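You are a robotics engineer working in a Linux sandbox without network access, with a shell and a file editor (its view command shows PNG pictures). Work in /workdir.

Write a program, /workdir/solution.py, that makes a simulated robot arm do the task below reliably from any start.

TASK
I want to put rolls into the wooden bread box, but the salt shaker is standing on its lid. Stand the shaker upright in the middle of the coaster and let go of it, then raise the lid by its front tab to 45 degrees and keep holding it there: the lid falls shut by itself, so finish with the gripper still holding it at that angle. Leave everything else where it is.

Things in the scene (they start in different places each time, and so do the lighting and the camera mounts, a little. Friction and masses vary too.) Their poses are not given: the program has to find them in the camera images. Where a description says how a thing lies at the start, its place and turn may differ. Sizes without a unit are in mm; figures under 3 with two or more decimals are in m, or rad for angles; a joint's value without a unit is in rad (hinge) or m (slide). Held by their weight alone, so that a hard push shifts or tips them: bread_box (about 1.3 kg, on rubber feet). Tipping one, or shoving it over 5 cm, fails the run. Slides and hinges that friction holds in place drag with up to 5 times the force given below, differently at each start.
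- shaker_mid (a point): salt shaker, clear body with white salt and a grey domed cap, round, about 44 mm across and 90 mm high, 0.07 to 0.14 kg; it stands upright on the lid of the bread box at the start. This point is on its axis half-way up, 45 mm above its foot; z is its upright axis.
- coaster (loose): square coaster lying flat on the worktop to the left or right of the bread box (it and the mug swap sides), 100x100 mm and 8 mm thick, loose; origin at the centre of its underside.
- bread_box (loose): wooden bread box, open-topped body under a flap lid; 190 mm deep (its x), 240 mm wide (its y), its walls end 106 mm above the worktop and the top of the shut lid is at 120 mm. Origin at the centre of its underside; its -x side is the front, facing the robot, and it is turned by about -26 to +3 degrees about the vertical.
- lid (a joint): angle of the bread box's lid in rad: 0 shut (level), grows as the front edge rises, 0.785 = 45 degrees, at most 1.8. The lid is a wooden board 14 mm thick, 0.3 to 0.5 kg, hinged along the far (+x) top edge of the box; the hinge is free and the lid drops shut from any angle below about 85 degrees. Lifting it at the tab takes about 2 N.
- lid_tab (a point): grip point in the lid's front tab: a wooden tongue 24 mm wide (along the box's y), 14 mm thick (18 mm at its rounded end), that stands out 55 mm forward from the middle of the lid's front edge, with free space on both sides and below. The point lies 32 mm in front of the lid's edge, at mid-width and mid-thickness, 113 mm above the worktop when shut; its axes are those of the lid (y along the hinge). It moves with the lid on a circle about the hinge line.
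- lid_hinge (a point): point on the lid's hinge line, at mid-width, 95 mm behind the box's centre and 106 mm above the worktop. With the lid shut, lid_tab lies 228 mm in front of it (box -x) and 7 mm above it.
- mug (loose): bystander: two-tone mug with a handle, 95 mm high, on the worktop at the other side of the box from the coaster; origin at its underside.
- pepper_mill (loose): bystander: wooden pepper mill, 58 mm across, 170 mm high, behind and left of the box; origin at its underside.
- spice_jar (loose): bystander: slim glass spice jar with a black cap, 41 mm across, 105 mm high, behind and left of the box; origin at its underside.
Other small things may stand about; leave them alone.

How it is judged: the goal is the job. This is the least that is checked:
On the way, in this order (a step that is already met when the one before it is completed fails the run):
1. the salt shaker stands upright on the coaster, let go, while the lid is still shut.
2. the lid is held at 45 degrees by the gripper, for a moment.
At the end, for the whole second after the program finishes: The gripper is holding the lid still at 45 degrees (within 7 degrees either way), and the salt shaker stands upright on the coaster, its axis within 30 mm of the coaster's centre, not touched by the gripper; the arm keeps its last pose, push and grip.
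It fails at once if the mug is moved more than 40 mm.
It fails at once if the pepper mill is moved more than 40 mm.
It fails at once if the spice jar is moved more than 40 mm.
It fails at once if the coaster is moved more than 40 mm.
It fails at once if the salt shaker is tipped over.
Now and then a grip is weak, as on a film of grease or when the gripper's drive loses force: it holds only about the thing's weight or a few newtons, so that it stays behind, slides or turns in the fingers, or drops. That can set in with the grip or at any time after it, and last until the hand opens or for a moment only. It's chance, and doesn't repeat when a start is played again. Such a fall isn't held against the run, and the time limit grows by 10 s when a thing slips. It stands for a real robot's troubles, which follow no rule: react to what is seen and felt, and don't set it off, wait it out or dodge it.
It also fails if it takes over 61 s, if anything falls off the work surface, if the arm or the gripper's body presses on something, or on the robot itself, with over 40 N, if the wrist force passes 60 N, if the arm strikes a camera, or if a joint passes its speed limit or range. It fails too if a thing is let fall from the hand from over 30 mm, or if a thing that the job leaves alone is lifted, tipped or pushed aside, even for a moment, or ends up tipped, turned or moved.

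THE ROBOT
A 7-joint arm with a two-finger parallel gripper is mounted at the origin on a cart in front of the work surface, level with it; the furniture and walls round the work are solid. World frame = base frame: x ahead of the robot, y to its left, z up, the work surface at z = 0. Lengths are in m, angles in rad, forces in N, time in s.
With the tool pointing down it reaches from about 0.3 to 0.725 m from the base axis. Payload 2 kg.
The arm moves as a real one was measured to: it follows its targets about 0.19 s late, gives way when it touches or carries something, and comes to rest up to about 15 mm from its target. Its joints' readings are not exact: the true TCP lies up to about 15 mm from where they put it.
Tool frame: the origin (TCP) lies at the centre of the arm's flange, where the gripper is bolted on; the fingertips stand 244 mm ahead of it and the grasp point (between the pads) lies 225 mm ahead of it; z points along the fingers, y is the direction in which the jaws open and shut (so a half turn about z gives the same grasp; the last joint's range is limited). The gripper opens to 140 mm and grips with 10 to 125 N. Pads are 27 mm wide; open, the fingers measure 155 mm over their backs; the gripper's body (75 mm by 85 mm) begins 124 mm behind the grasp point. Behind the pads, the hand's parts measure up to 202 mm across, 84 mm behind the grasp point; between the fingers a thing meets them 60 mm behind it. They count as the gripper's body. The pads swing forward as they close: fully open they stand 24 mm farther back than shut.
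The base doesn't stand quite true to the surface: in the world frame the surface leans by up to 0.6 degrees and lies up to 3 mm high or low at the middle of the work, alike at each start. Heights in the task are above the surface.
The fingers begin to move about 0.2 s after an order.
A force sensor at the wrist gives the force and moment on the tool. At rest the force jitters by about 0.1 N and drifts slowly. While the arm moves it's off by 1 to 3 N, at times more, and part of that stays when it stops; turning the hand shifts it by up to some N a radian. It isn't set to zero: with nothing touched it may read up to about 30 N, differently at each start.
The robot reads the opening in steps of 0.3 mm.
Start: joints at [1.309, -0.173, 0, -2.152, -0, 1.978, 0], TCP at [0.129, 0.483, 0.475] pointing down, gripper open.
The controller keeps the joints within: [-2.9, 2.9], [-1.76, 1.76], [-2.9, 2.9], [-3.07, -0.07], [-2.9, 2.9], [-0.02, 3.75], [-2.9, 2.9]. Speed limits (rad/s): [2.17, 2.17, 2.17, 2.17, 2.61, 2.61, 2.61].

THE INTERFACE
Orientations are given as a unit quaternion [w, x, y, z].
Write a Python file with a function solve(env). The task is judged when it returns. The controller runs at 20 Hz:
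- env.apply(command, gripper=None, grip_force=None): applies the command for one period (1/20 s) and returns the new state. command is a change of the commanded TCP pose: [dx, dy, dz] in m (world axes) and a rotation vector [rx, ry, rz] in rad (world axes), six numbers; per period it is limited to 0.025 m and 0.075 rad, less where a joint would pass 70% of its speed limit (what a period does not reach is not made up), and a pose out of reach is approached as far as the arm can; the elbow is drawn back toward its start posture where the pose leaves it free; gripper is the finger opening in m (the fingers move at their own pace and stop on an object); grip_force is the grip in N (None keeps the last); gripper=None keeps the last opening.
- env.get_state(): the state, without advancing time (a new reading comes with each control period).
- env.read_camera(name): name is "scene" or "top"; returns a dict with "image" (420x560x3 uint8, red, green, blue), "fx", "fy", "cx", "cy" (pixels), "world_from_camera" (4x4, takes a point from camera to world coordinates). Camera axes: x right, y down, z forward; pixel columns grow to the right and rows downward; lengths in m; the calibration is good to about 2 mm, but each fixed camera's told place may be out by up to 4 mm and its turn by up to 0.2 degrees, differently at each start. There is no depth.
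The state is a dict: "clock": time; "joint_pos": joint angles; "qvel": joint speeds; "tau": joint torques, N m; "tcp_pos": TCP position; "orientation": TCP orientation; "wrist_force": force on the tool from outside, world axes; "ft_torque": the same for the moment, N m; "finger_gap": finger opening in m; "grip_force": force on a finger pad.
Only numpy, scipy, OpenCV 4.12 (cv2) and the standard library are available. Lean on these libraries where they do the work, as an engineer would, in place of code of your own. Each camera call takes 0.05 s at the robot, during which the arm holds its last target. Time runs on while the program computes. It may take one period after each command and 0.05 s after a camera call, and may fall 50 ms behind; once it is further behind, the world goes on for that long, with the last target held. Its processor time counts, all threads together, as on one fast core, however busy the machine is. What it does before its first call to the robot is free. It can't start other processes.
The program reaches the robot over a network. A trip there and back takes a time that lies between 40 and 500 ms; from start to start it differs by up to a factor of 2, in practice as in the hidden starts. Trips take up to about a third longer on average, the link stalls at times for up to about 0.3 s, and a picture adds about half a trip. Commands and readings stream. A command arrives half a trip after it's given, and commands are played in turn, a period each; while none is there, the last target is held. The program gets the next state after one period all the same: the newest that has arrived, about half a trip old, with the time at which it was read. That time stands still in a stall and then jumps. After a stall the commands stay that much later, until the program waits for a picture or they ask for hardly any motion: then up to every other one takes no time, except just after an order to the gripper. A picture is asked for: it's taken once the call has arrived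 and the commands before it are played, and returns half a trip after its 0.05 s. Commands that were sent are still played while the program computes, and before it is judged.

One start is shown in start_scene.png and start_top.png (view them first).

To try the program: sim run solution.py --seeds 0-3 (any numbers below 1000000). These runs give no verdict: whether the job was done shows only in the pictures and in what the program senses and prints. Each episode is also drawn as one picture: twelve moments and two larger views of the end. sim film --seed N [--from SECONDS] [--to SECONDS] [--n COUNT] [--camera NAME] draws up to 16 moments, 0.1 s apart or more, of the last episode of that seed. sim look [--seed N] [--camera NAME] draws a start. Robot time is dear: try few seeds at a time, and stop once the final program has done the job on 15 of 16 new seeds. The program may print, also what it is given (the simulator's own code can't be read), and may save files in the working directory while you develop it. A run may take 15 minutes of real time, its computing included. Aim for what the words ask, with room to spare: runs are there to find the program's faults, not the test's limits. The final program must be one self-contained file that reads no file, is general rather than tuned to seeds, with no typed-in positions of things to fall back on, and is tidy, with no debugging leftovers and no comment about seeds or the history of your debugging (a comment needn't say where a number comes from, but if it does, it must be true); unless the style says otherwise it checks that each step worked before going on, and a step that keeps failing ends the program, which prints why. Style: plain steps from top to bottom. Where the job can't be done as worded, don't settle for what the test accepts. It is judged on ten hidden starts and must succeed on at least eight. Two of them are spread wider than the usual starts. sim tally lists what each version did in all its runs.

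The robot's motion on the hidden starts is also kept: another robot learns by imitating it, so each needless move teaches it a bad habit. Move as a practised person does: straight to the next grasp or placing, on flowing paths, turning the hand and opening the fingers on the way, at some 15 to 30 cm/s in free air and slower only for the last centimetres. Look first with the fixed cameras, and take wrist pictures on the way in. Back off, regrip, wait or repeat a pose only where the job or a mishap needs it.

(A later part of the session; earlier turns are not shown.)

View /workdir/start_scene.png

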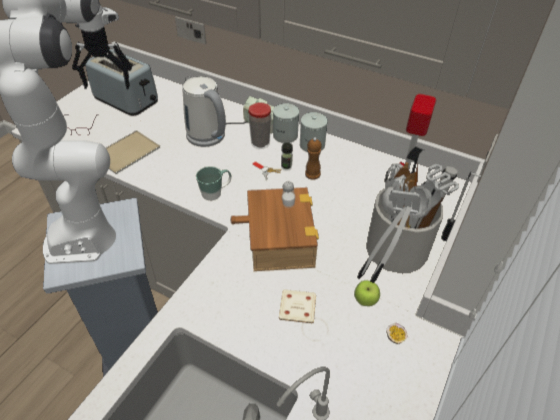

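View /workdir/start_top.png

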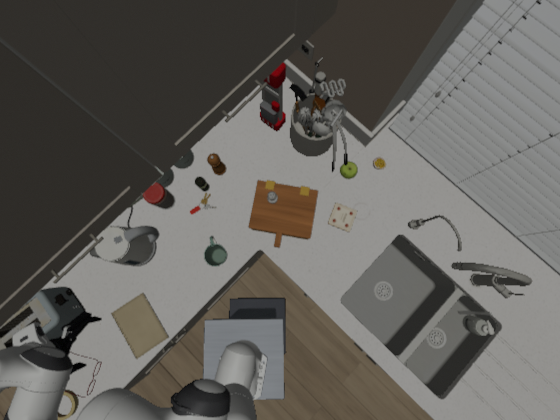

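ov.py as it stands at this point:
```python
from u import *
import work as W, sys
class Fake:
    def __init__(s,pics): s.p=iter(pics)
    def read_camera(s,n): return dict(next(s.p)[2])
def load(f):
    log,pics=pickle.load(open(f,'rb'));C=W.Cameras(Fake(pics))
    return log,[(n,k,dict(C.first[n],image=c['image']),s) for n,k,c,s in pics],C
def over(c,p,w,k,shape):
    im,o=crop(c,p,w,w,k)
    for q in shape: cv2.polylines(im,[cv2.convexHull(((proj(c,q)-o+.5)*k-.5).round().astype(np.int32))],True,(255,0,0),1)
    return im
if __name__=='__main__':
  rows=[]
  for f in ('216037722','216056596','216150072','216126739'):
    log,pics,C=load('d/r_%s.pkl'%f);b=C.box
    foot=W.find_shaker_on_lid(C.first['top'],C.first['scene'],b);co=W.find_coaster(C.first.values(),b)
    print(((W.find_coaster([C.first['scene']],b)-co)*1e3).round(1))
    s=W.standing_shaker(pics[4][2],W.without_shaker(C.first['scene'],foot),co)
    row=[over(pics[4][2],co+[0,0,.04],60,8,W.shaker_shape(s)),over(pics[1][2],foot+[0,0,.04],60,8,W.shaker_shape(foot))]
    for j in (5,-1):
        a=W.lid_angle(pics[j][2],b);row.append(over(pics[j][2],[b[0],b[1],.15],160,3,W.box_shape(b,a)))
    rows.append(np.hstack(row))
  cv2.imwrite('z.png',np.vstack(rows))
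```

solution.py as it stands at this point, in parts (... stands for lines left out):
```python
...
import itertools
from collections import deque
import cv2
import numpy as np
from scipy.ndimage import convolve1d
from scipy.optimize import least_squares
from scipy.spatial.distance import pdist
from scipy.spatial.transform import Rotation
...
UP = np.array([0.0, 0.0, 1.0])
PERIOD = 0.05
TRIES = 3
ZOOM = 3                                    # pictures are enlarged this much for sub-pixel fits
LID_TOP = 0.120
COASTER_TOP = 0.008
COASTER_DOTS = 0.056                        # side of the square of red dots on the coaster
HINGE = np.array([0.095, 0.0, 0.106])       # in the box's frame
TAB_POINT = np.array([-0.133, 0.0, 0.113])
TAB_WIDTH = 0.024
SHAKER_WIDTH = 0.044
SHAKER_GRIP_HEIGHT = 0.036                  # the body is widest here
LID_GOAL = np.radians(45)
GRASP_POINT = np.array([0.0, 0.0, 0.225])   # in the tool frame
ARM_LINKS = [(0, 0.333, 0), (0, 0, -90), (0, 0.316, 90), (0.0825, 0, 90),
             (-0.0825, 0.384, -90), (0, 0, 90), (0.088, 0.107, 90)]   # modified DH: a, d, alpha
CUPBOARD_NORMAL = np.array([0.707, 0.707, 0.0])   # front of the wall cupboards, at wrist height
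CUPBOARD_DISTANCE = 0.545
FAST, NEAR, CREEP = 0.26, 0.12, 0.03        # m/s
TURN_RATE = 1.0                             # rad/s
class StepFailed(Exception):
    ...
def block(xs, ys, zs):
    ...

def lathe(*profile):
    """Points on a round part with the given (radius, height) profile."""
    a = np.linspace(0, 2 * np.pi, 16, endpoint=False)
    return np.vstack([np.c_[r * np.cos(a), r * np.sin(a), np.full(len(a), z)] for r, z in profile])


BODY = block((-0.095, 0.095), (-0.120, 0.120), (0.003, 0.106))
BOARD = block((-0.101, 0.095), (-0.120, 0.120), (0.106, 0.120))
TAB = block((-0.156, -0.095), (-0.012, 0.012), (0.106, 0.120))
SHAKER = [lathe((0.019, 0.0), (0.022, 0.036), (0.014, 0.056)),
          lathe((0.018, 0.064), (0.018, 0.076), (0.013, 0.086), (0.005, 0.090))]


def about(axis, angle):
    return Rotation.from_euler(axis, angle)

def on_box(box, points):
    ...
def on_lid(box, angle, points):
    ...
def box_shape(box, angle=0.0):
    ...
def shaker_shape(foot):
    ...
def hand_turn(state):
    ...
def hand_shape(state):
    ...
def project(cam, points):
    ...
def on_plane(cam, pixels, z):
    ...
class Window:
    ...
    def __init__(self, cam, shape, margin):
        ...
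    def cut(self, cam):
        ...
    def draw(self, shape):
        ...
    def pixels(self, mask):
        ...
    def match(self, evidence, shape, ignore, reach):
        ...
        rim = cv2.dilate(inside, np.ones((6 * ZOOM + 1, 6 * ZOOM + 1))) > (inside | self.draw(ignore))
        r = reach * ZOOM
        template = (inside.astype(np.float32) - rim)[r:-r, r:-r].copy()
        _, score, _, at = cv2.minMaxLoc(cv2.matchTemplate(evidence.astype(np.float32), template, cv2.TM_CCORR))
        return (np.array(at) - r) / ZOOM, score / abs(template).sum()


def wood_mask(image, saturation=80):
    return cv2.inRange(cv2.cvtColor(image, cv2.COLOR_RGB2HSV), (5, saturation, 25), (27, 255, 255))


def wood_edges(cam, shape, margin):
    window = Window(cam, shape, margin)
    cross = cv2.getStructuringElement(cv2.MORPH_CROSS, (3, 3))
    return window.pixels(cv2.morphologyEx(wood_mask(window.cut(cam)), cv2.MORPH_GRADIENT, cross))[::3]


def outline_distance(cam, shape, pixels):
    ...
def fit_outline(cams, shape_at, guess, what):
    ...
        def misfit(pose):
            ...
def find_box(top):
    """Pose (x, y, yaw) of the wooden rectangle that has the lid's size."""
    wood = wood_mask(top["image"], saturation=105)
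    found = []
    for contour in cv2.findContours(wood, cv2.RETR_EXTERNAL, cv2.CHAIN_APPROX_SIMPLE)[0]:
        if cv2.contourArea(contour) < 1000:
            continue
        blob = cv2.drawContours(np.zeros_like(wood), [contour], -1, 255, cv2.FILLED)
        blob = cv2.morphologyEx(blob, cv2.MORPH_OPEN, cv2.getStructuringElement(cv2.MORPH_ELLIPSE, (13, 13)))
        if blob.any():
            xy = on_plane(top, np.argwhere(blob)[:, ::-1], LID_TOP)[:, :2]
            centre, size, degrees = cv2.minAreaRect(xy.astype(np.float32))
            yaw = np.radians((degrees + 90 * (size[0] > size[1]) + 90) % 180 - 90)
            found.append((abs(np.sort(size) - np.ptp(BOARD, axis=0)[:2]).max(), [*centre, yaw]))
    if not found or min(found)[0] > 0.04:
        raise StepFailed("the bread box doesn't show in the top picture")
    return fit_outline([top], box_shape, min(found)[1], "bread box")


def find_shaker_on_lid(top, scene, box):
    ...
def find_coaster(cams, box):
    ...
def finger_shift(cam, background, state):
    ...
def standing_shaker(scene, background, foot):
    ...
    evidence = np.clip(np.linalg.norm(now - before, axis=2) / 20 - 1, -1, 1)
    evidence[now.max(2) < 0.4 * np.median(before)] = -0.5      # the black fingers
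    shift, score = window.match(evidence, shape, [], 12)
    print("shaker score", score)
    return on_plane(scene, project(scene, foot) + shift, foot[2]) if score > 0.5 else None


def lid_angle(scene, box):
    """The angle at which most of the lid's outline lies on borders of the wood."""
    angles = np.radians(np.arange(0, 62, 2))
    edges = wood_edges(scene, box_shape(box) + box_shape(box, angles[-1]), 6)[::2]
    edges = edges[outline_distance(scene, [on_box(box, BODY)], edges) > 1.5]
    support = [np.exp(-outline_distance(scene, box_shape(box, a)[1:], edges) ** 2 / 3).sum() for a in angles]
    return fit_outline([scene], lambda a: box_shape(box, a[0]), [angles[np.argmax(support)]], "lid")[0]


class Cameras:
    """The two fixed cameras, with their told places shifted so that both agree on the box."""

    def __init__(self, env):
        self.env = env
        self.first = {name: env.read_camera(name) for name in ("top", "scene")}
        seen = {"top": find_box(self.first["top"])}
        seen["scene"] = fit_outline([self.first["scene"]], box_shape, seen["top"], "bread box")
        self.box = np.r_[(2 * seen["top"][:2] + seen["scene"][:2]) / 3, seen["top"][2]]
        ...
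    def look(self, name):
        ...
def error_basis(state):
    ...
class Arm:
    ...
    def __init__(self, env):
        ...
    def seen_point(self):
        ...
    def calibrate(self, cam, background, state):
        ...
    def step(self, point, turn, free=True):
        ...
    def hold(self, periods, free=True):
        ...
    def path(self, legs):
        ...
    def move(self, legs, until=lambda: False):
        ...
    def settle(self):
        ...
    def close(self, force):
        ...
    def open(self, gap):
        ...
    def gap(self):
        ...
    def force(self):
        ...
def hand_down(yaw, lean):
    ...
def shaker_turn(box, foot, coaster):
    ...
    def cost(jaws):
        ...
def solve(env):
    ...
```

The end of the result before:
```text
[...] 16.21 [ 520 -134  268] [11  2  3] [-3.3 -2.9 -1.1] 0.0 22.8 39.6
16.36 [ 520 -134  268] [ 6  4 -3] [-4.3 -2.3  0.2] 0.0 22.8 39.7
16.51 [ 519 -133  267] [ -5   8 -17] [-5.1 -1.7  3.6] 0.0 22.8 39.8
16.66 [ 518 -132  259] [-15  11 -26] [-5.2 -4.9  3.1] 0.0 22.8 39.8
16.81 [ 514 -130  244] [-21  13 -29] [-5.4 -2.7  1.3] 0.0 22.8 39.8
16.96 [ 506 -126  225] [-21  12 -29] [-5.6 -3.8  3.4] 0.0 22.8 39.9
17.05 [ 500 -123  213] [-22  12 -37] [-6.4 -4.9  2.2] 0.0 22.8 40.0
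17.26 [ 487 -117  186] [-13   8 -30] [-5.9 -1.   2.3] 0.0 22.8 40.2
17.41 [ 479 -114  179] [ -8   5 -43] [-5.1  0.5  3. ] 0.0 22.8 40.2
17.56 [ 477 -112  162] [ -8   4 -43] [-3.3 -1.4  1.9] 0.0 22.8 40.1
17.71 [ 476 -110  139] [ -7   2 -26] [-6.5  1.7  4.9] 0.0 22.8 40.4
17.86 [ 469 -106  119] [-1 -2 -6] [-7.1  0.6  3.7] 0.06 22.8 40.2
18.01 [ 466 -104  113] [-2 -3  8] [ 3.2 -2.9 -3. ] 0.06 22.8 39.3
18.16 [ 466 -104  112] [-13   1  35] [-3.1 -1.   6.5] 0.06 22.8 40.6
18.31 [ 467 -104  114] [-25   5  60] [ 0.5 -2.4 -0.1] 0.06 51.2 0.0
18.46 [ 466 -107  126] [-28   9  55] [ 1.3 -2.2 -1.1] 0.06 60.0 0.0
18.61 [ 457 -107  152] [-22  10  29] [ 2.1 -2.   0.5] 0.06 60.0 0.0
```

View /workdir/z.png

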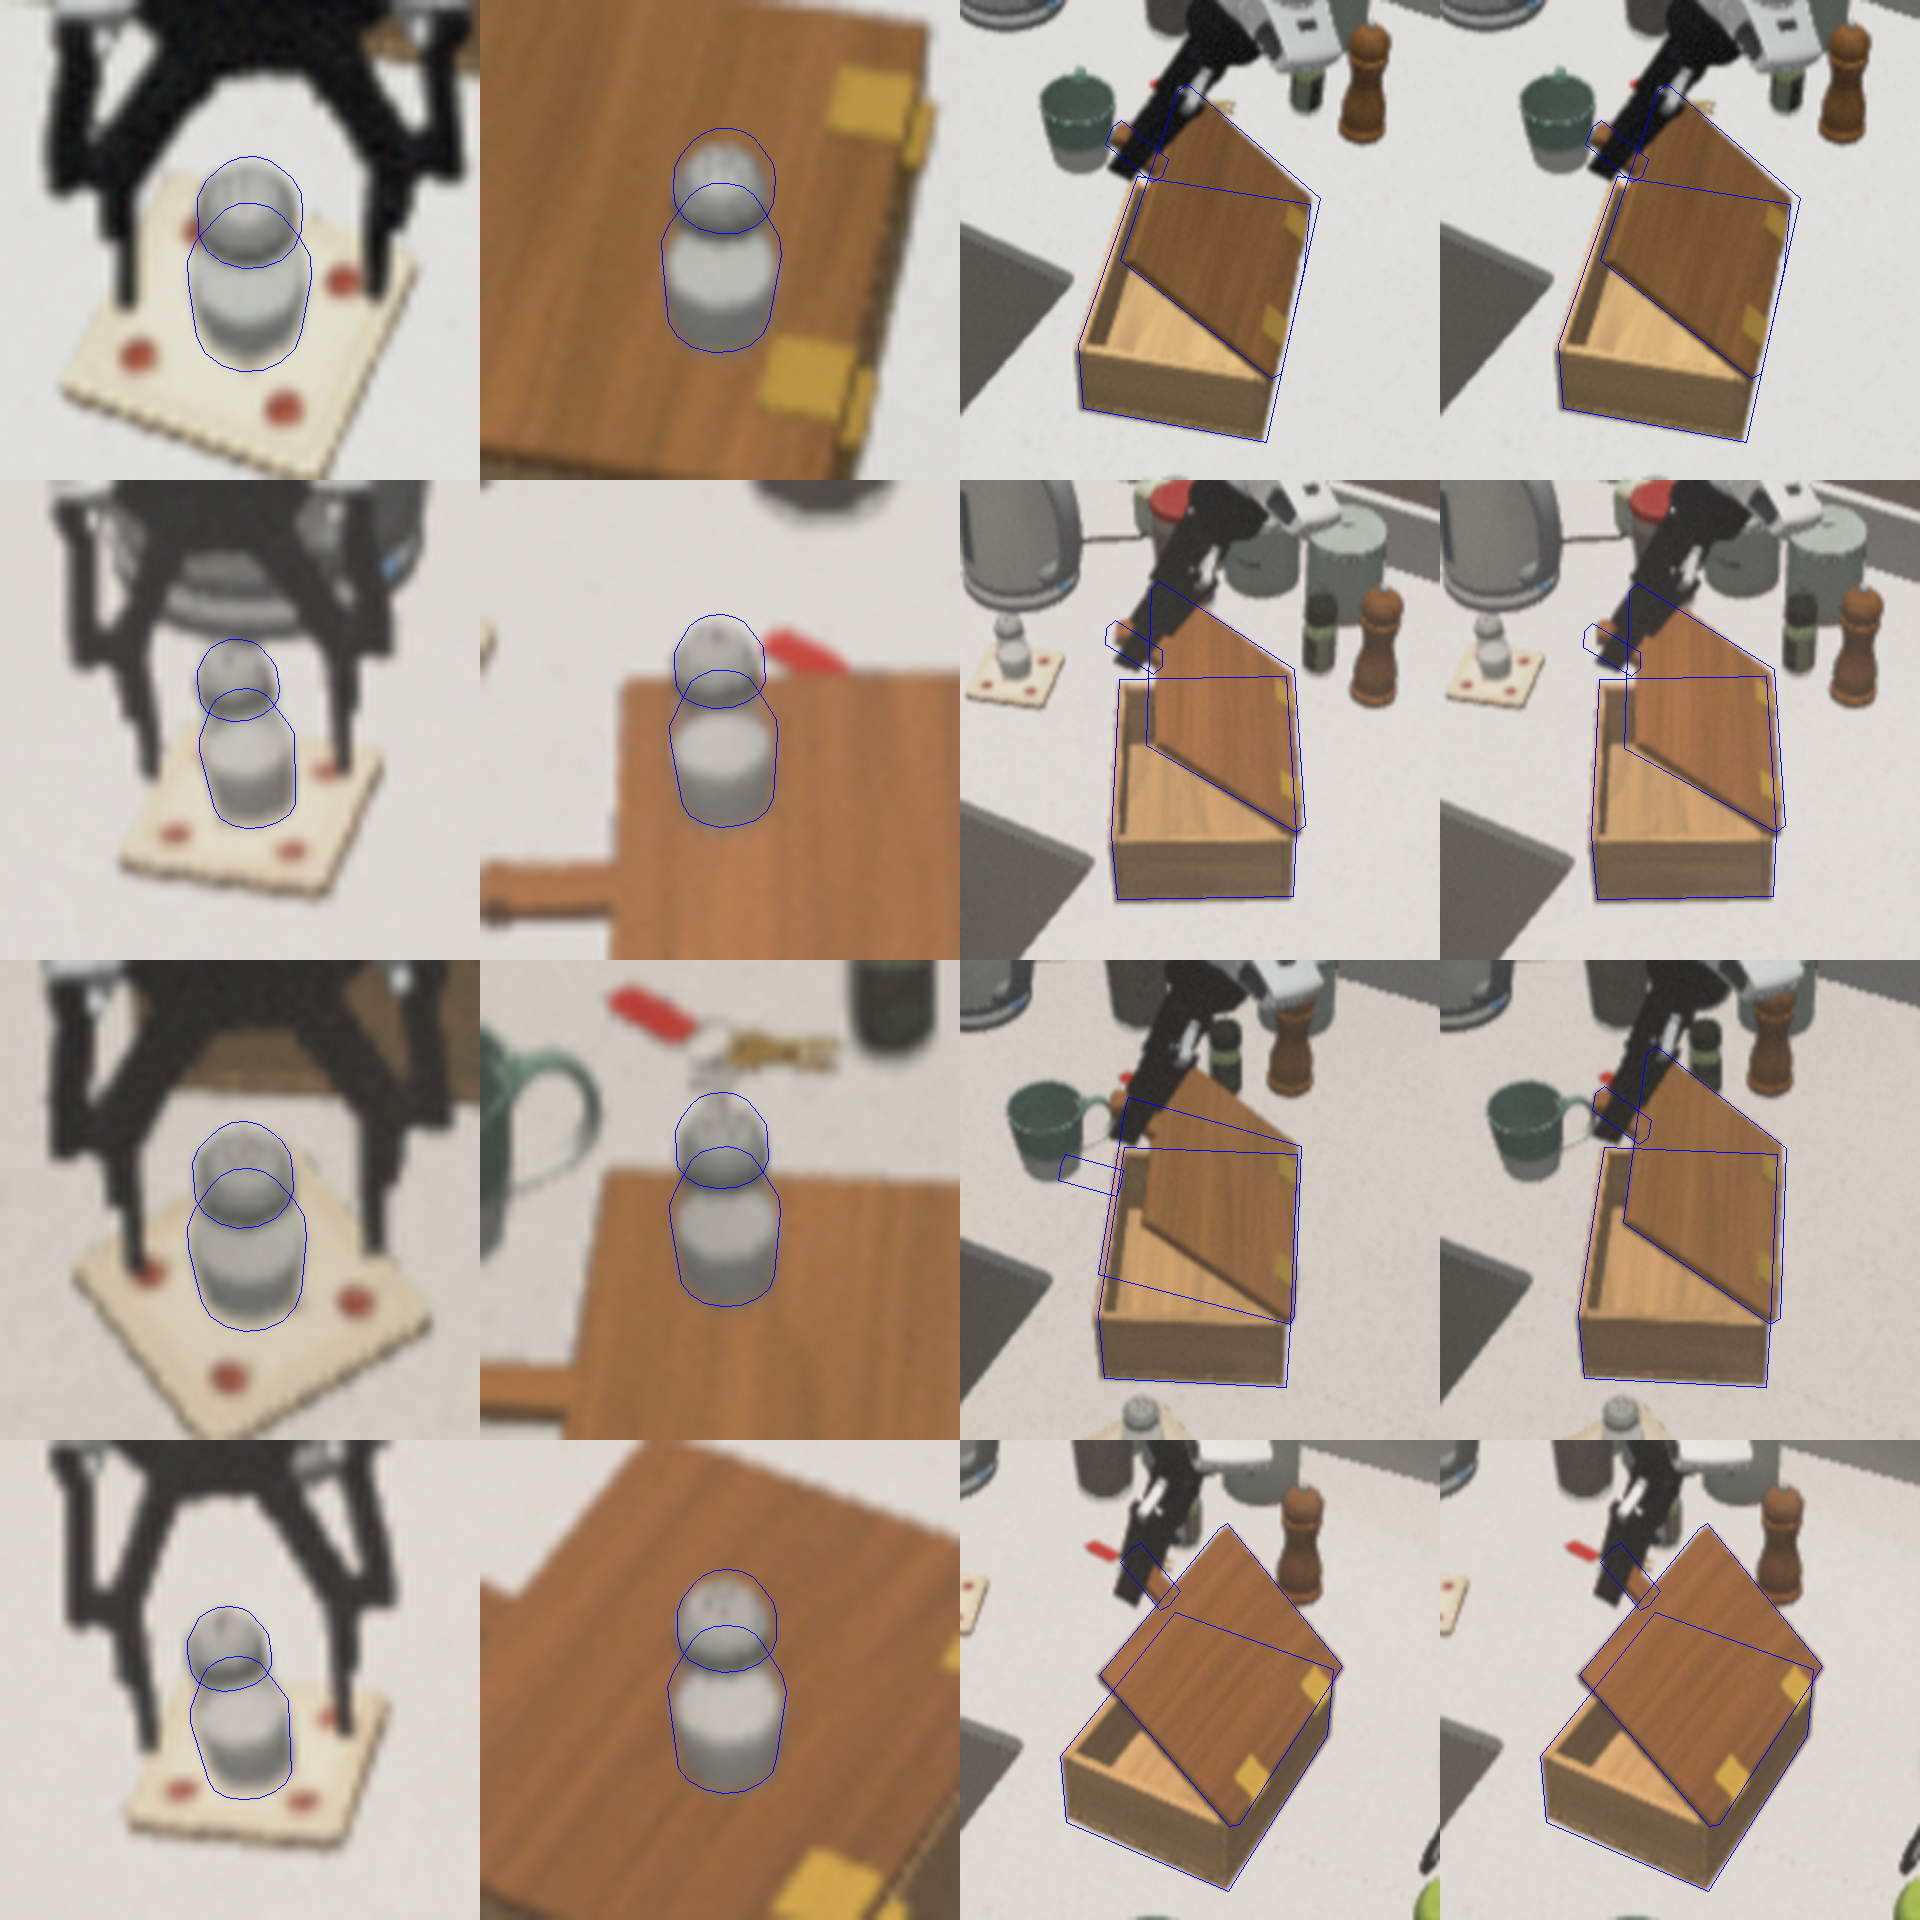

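```bash
cd /workdir; cat > t6.py <<'E'
from ov import *
from scipy.optimize import least_squares
for sat in (80,60,50):
  W.wood_mask.__defaults__=(sat,)
  out=[]
  for i in range(16):
    d=L(i);b=W.find_box(d['top']);cams=[d['top'],d['scene']]
    bs=W.fit_outline([d['scene']],W.box_shape,b,'')
    E=[]
    for c,bb in zip(cams,(b,bs)):
        e=W.wood_edges(c,W.box_shape(bb),5);E.append(e[abs(W.outline_distance(c,W.box_shape(bb),e))<2])
    def f(v):
        r=[]
        for c,e,p in zip(cams,E,(v[:3],v[3:6])):
            sh=[W.on_box(p,q) for q in (W.block((-.095,.095),(-.12,.12),(v[6],.106)),W.block((-.101,v[7]),(-v[8],v[8]),(.106,.12)),W.TAB)]
            r.append(W.outline_distance(c,sh,e)-v[9+len(r)]/100*3)
        return np.concatenate(r)
    r=least_squares(f,np.r_[b,bs,.003,.095,.12,0,0],loss='cauchy',f_scale=.4,x_scale=[.003]*9+[10,10]);v=r.x
    co=W.find_coaster([d['top']],b);cs=W.find_coaster([d['scene']],b)
    out.append(np.r_[v[6:9]*1e3,v[9:]*.03,((cs-co)[:2]-(bs-b)[:2])*1e3,((cs-co)[:2]-(v[3:5]-v[:2]))*1e3,(bs-b)*1e3])
  out=np.array(out);print(sat,out.mean(0).round(2),'\n  ',out.std(0).round(2))
for f in sorted(glob.glob('d/r_*')):
    log,pics,C=load(f);b=C.box;c=pics[-1][2];h=cv2.cvtColor(c['image'],cv2.COLOR_RGB2HSV_FULL);h0=cv2.cvtColor(C.first['scene']['image'],cv2.COLOR_RGB2HSV_FULL)
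    def at(p,h=h): u=proj(c,p).astype(int);return np.median(h[u[1]-1:u[1]+2,u[0]-1:u[0]+2].reshape(-1,3),0)
    print(at(W.on_box(b,[-.13,0,.12]),h0),at(W.on_lid(b,.78,np.array([0,-.07,.12]))),at(W.on_box(b,[0,-.12,.05])),at(W.on_box(b,[-.06,-.08,.106])))
E
python3 t6.py
```

```text
Traceback (most recent call last):
  File "/workdir/t6.py", line 19, in <module>
    co=W.find_coaster([d['top']],b);cs=W.find_coaster([d['scene']],b)
                                       ~~~~~~~~~~~~~~^^^^^^^^^^^^^^^^
  File "/workdir/work.py", line 249, in find_coaster
    raise StepFailed("the coaster doesn't show in the pictures")
work.StepFailed: the coaster doesn't show in the pictures
```

```bash
cd /workdir; sed -i "s/^    co=W.find_coaster(\[d\['top'\]\],b);cs=.*/    try: co=W.find_coaster([d['top']],b);cs=W.find_coaster([d['scene']],b)\n    except W.StepFailed: print('no scene coaster',i);continue/" t6.py; python3 t6.py
```

```text
no scene coaster 15
80 [ 5.8100e+00  9.5770e+01  1.2352e+02 -6.1000e-01 -9.2000e-01 -5.0000e-02
 -5.8000e+00 -7.0000e-02 -1.1200e+00 -1.5000e-01  8.0300e+00  9.9200e+00] 
   [ 1.64  1.29  0.57  0.13  0.11  1.38  3.03  1.11  2.42  3.56  3.87 10.99]
no scene coaster 15
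60 [  5.29  95.27 123.41  -0.36  -0.58   0.3   -3.85   0.33  -0.77  -0.5
   6.08   5.71] 
   [0.88 1.21 0.5  0.12 0.14 1.07 2.69 1.03 2.32 3.46 3.74 6.18]
no scene coaster 15
50 [  5.25  95.07 123.38  -0.24  -0.38   0.16  -3.36   0.38  -0.73  -0.36
   5.59   5.32] 
   [0.84 1.22 0.49 0.11 0.14 1.04 2.7  1.04 2.41 3.48 3.98 4.07]
[ 18.  89. 169.] [ 18. 118. 138.] [ 21.  79. 120.] [ 22. 103. 204.]
[ 19. 158. 151.] [ 19. 161. 137.] [ 25. 123. 136.] [ 26. 123. 221.]
[ 20. 121. 148.] [ 21. 144. 117.] [ 24. 103. 107.] [ 25. 110. 214.]
[ 19.  97. 176.] [ 21. 153. 132.] [ 24. 113. 119.] [ 24. 120. 207.]
[ 19. 110. 171.] [ 20. 158. 147.] [ 25. 111. 110.] [ 24. 111. 207.]
[ 17.  89. 183.] [ 19. 135. 154.] [ 22.  90. 119.] [ 22. 111. 203.]
[ 18. 133. 151.] [ 19. 145. 151.] [ 23.  97. 111.] [ 23.  93. 100.]
[ 19. 136. 164.] [ 20. 133. 137.] [ 23.  88. 106.] [ 22. 116. 198.]
```

```bash
cd /workdir; python3 - <<'E'
s=open('work.py').read()
def rep(a,b):
    global s
    assert s.count(a)==1,a
    s=s.replace(a,b)
rep('(0.003, 0.106)','(0.005, 0.106)')
rep('BOARD = block((-0.101, 0.095), (-0.120, 0.120)','BOARD = block((-0.101, 0.095), (-0.123, 0.123)')
rep('lathe((0.019, 0.0), (0.022, 0.036), (0.014, 0.056))','lathe((0.018, 0.0), (0.021, 0.036), (0.014, 0.056))')
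rep('lathe((0.018, 0.064), (0.018, 0.076), (0.013, 0.086), (0.005, 0.090))','lathe((0.017, 0.062), (0.017, 0.074), (0.012, 0.085), (0.004, 0.089))')
rep('saturation=80','saturation=55')
rep('''    window = Window(cam, shape, margin)
    cross = cv2.getStructuringElement(cv2.MORPH_CROSS, (3, 3))
    return window.pixels(cv2.morphologyEx(wood_mask(window.cut(cam)), cv2.MORPH_GRADIENT, cross))[::3]
''','''    """Pixels on the borders of the wood round a shape."""
    window = Window(cam, shape, margin)
    wood = wood_mask(window.cut(cam))
    return window.pixels(cv2.dilate(wood, np.ones((3, 3))) > wood)[::2]
''')
a=s.index('    wood = wood_mask(top["image"], saturation=105)');b=s.index('    if not found or')
s=s[:a]+'''    found = []
    for saturation in (85, 115):
        wood = wood_mask(top["image"], saturation)
        for contour in cv2.findContours(wood, cv2.RETR_EXTERNAL, cv2.CHAIN_APPROX_SIMPLE)[0]:
            if cv2.contourArea(contour) < 1000:
                continue
            blob = cv2.drawContours(np.zeros_like(wood), [contour], -1, 255, cv2.FILLED)
            blob = cv2.morphologyEx(blob, cv2.MORPH_OPEN, cv2.getStructuringElement(cv2.MORPH_ELLIPSE, (13, 13)))
            if blob.any():
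                xy = on_plane(top, cv2.findNonZero(blob)[:, 0], LID_TOP)[:, :2]
                centre, size, degrees = cv2.minAreaRect(xy.astype(np.float32))
                yaw = np.radians((degrees + 90 * (size[0] > size[1]) + 90) % 180 - 90)
                found.append((abs(np.sort(size) - np.ptp(BOARD, axis=0)[:2]).max(), [*centre, yaw]))
'''+s[b:]
a=s.index('def lid_angle');b=s.index('class Cameras')
s=s[:a]+'''def lid_angle(scene, box):
    """The angle near the goal at which most of the lid's outline lies on borders of the wood, or None."""
    angles = LID_GOAL + np.radians(np.arange(-12, 8, 0.5))
    edges = wood_edges(scene, box_shape(box, angles[0])[1:] + box_shape(box, angles[-1])[1:], 4)
    edges = edges[outline_distance(scene, [on_box(box, BODY)], edges) > 3]
    brightness = cv2.erode(scene["image"].max(2), np.ones((3, 3)))[tuple(edges.round().astype(int).T[::-1])]
    edges = edges[brightness > 85]          # not where the black hand hides the lid
    support = [np.exp(-outline_distance(scene, box_shape(box, a)[1:], edges) ** 2).sum() for a in angles]
    print("DBG", np.round(support[::2]).astype(int))
    return angles[np.argmax(support)] if max(support) > 25 else None


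'''+s[b:]
open('work.py','w').write(s)
E
cat > t7.py <<'E'
from ov import *
np.set_printoptions(linewidth=200,suppress=True)
for i in range(16):
    d=L(i);C=W.Cameras(Fake([(0,0,d['top']),(0,0,d['scene'])]));b=C.box;t,s=C.first['top'],C.first['scene']
    f=W.find_shaker_on_lid(t,s,b);m=lambda xy:W.shaker_shape([*xy,.12])
    e=W.wood_edges(s,W.box_shape(b),4);r=W.outline_distance(s,W.box_shape(b),e);r=r[abs(r)<1.5]
    co=W.find_coaster([t],b)
    try: cs=W.find_coaster([s],b)
    except: cs=co*np.nan
    st=W.standing_shaker(s,W.without_shaker(s,f),f)
    print(i,b.round(3),'%.2f %.2f'%(r.mean(),r.std()),[((W.fit_outline([c],m,f[:2],'')-f[:2])*1e3).round(1) for c in (t,s)],((cs-co)*1e3).round(1),None if st is None else ((st-f)*1e3).round(1))
rows=[]
for f in sorted(glob.glob('d/r_*')):
    log,pics,C=load(f);b=C.box;a=W.lid_angle(pics[-1][2],b);print(f,a and np.degrees(a))
    rows.append(over(pics[-1][2],[b[0],b[1],.17],120,4,W.box_shape(b,a or 0)))
cv2.imwrite('z.png',np.vstack([np.hstack(rows[:4]),np.hstack(rows[4:8])]))
E
python3 t7.py
```

View /workdir/z.png

```text
0 [ 0.555 -0.176 -0.16 ] -0.23 0.33 [array([-2.6,  1.2]), array([1.3, 2.7])] [ 0.2 -4.3  0. ] [ 0.4  1.3 -0. ]
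1 [ 0.592 -0.102  0.233] -0.04 0.31 [array([-2. , -0.5]), array([1.5, 7.4])] [0.4 1.8 0. ] [-2.6  2.4 -0. ]
2 [ 0.582 -0.146 -0.079] -0.20 0.35 [array([0.1, 1.1]), array([-0., -3.])] [ 0.1 -3.8  0. ] [2.7 2.1 0. ]
3 [ 0.539 -0.193 -0.462] -0.40 0.43 [array([0.8, 0.7]), array([-0.7, -2. ])] [-0.2 -1.9 -0. ] [ 1.3  1.  -0. ]
4 [ 0.592 -0.202 -0.57 ] -0.35 0.34 [array([-0. , -0.4]), array([2.3, 5.3])] [ 1.4 -3.9  0. ] [-0.1  2.9 -0. ]
5 [ 0.557 -0.048 -0.264] -0.17 0.36 [array([-0.5, -1.2]), array([0.3, 5.7])] [-2.1 -2.   0. ] [-1.   0.3  0. ]
6 [ 0.578 -0.148 -0.377] -0.00 0.33 [array([-0.8, -0.4]), array([1.1, 7.2])] [-0.9 -3.8  0. ] [-0.6  1.8 -0. ]
7 [ 0.594 -0.185 -0.822] -0.26 0.21 [array([0.5, 1.1]), array([-0.4, -1. ])] [1.4 2.3 0. ] [2.3 3.5 0. ]
8 [ 0.584 -0.146 -0.052] -0.16 0.33 [array([-2.8, -4. ]), array([3. , 5.5])] [ 0.7 -3.8  0. ] [ 1.  -0.3  0. ]
9 [ 0.597 -0.068 -0.173] -0.29 0.41 [array([-0.9,  0.1]), array([2.1, 3. ])] [-0.4 -4.5  0. ] [ 1.  -0.3  0. ]
10 [ 0.536 -0.237 -0.22 ] 0.03 0.33 [array([-4.7, -1.1]), array([2.6, 9.8])] [1.  2.7 0. ] [ 0.3  4.3 -0. ]
11 [ 0.553 -0.212 -0.861] -0.31 0.27 [array([ 0.4, -0.9]), array([0.5, 2.4])] [-0.5  1.2  0. ] [ 1.  -0.3  0. ]
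12 [ 0.599 -0.135 -0.528] -0.32 0.38 [array([ 1.1, -3.5]), array([0.7, 3.5])] [-0.4 -3.1  0. ] [-1.5 -1.2  0. ]
13 [ 0.574 -0.222 -0.134] -0.16 0.28 [array([-0.8,  2.2]), array([3.3, 7.3])] [1.5 1.4 0. ] [ 2.3  4.9 -0. ]
14 [ 0.556 -0.119  0.169] -0.31 0.43 [array([0.7, 1.3]), array([-0.5, -0.9])] [-0.1  1.2  0. ] [1.3 4.2 0. ]
15 [ 0.543 -0.085 -0.715] -0.22 0.32 [array([0.1, 0.3]), array([-0.5, -2.1])] [nan nan nan] [-0.2  3.  -0. ]
DBG [ 64  66  69  70  72  75  78  85  89  95 106 121 141 144 125 112 104  97  94  92]
d/r_215687075.pkl 45.5
DBG [101  99 100 103 105 107 113 116 118 124 129 142 166 136 118 115 116 120 117 115]
d/r_215690299.pkl 45.0
DBG [21 22 24 27 30 35 43 54 63 67 58 42 27 21 16 12  8  3  1  0]
d/r_216037722.pkl 42.0
DBG [37 40 45 44 41 42 48 59 67 75 80 83 69 49 36 28 23 20 18 17]
d/r_216050305.pkl 44.0
DBG [ 22  26  31  35  35  39  46  57  74  96 111 102  67  36  22  16  14  12  10  12]
d/r_216051801.pkl 43.0
DBG [18 20 22 26 33 35 40 47 55 67 77 82 64 33 18 13 10  8  6  5]
d/r_216056596.pkl 44.0
DBG [ 28  35  42  43  47  54  63  76  91 108 127 156 195 200 155 109  85  73  61  51]
d/r_216126739.pkl 45.5
DBG [17 18 20 21 24 29 32 34 37 44 56 79 98 95 83 73 62 53 48 43]
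d/r_216150072.pkl 45.5
```

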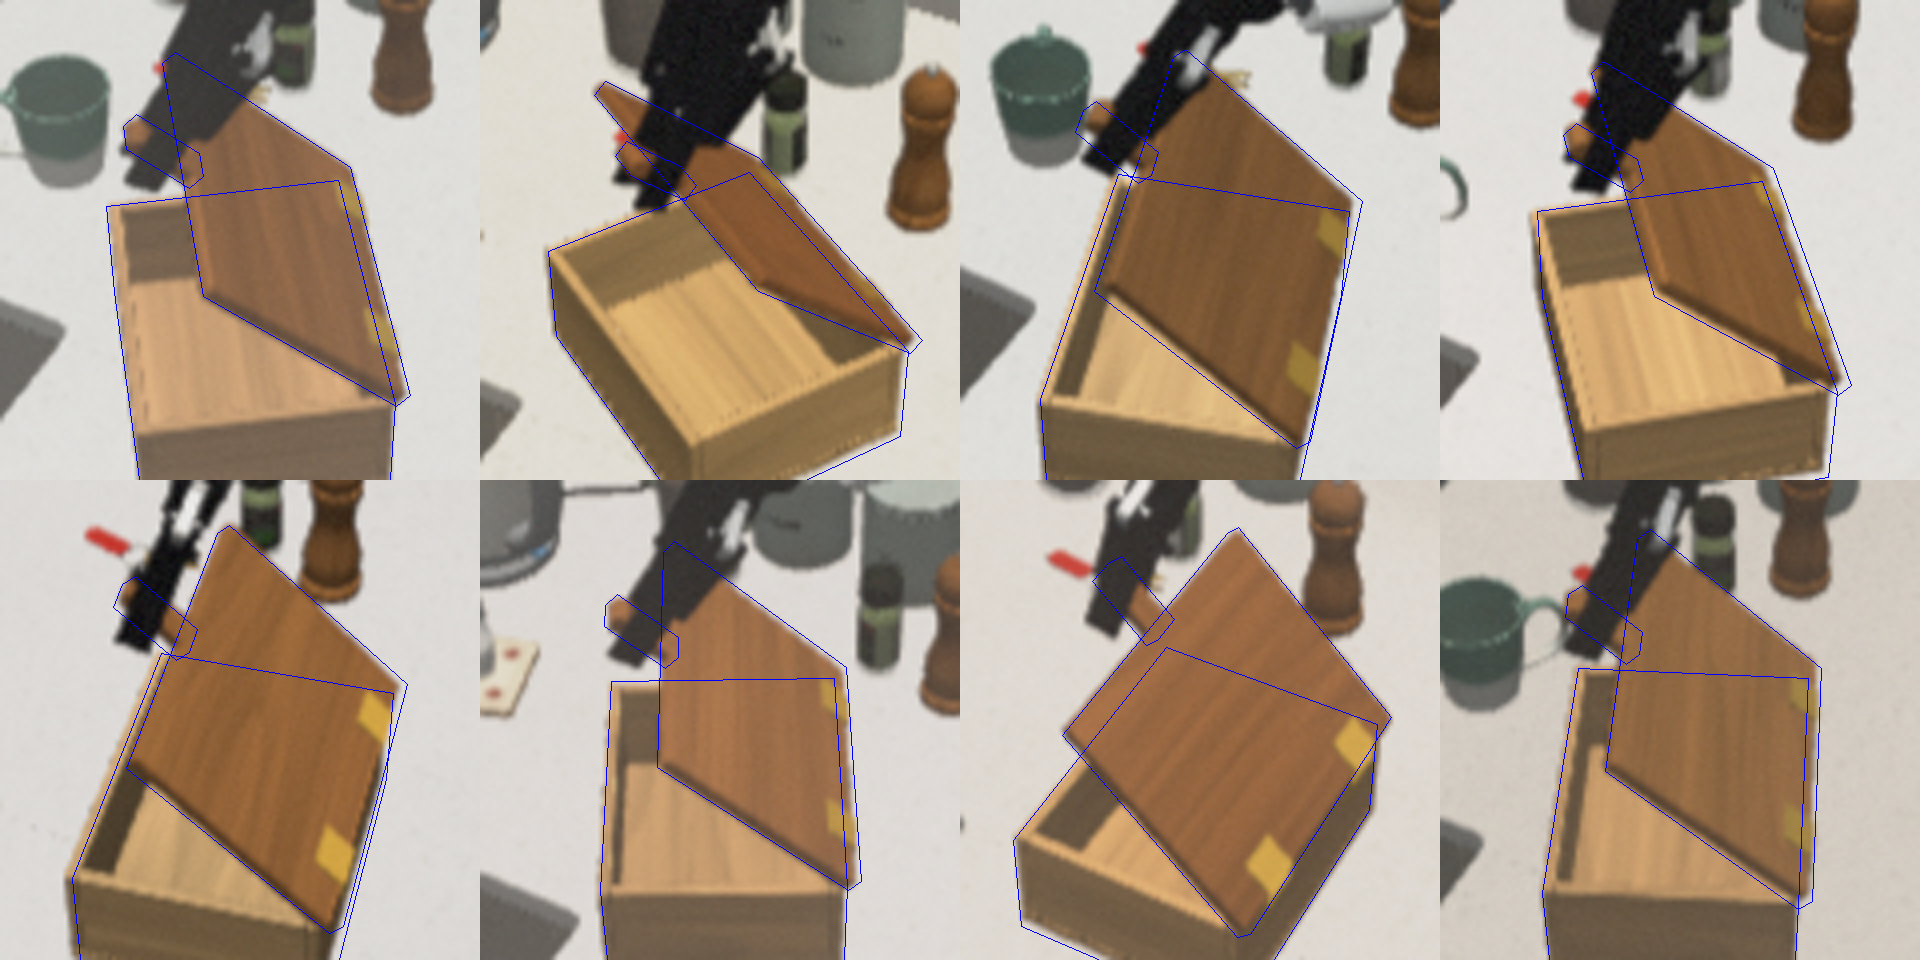

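```bash
cd /workdir; cat > t8.py <<'E'
from ov import *
rows=[]
for f in ('215690299','216037722','216050305','216056596'):
    log,pics,C=load('d/r_%s.pkl'%f);b=C.box;c=pics[-1][2];c0=C.first['scene']
    d=dict(c,image=np.clip(128+c['image'].astype(int)-c0['image'],0,255).astype('uint8'))
    rows.append(np.vstack([over(d,[b[0],b[1],.08],120,4,[]),over(c0,[b[0],b[1],.08],120,4,W.box_shape(b)),over(C.first['top'],[b[0],b[1],.08],96,5,W.box_shape(b))]))
cv2.imwrite('z.png',np.hstack(rows))
E
python3 t8.py
```

View /workdir/z.png

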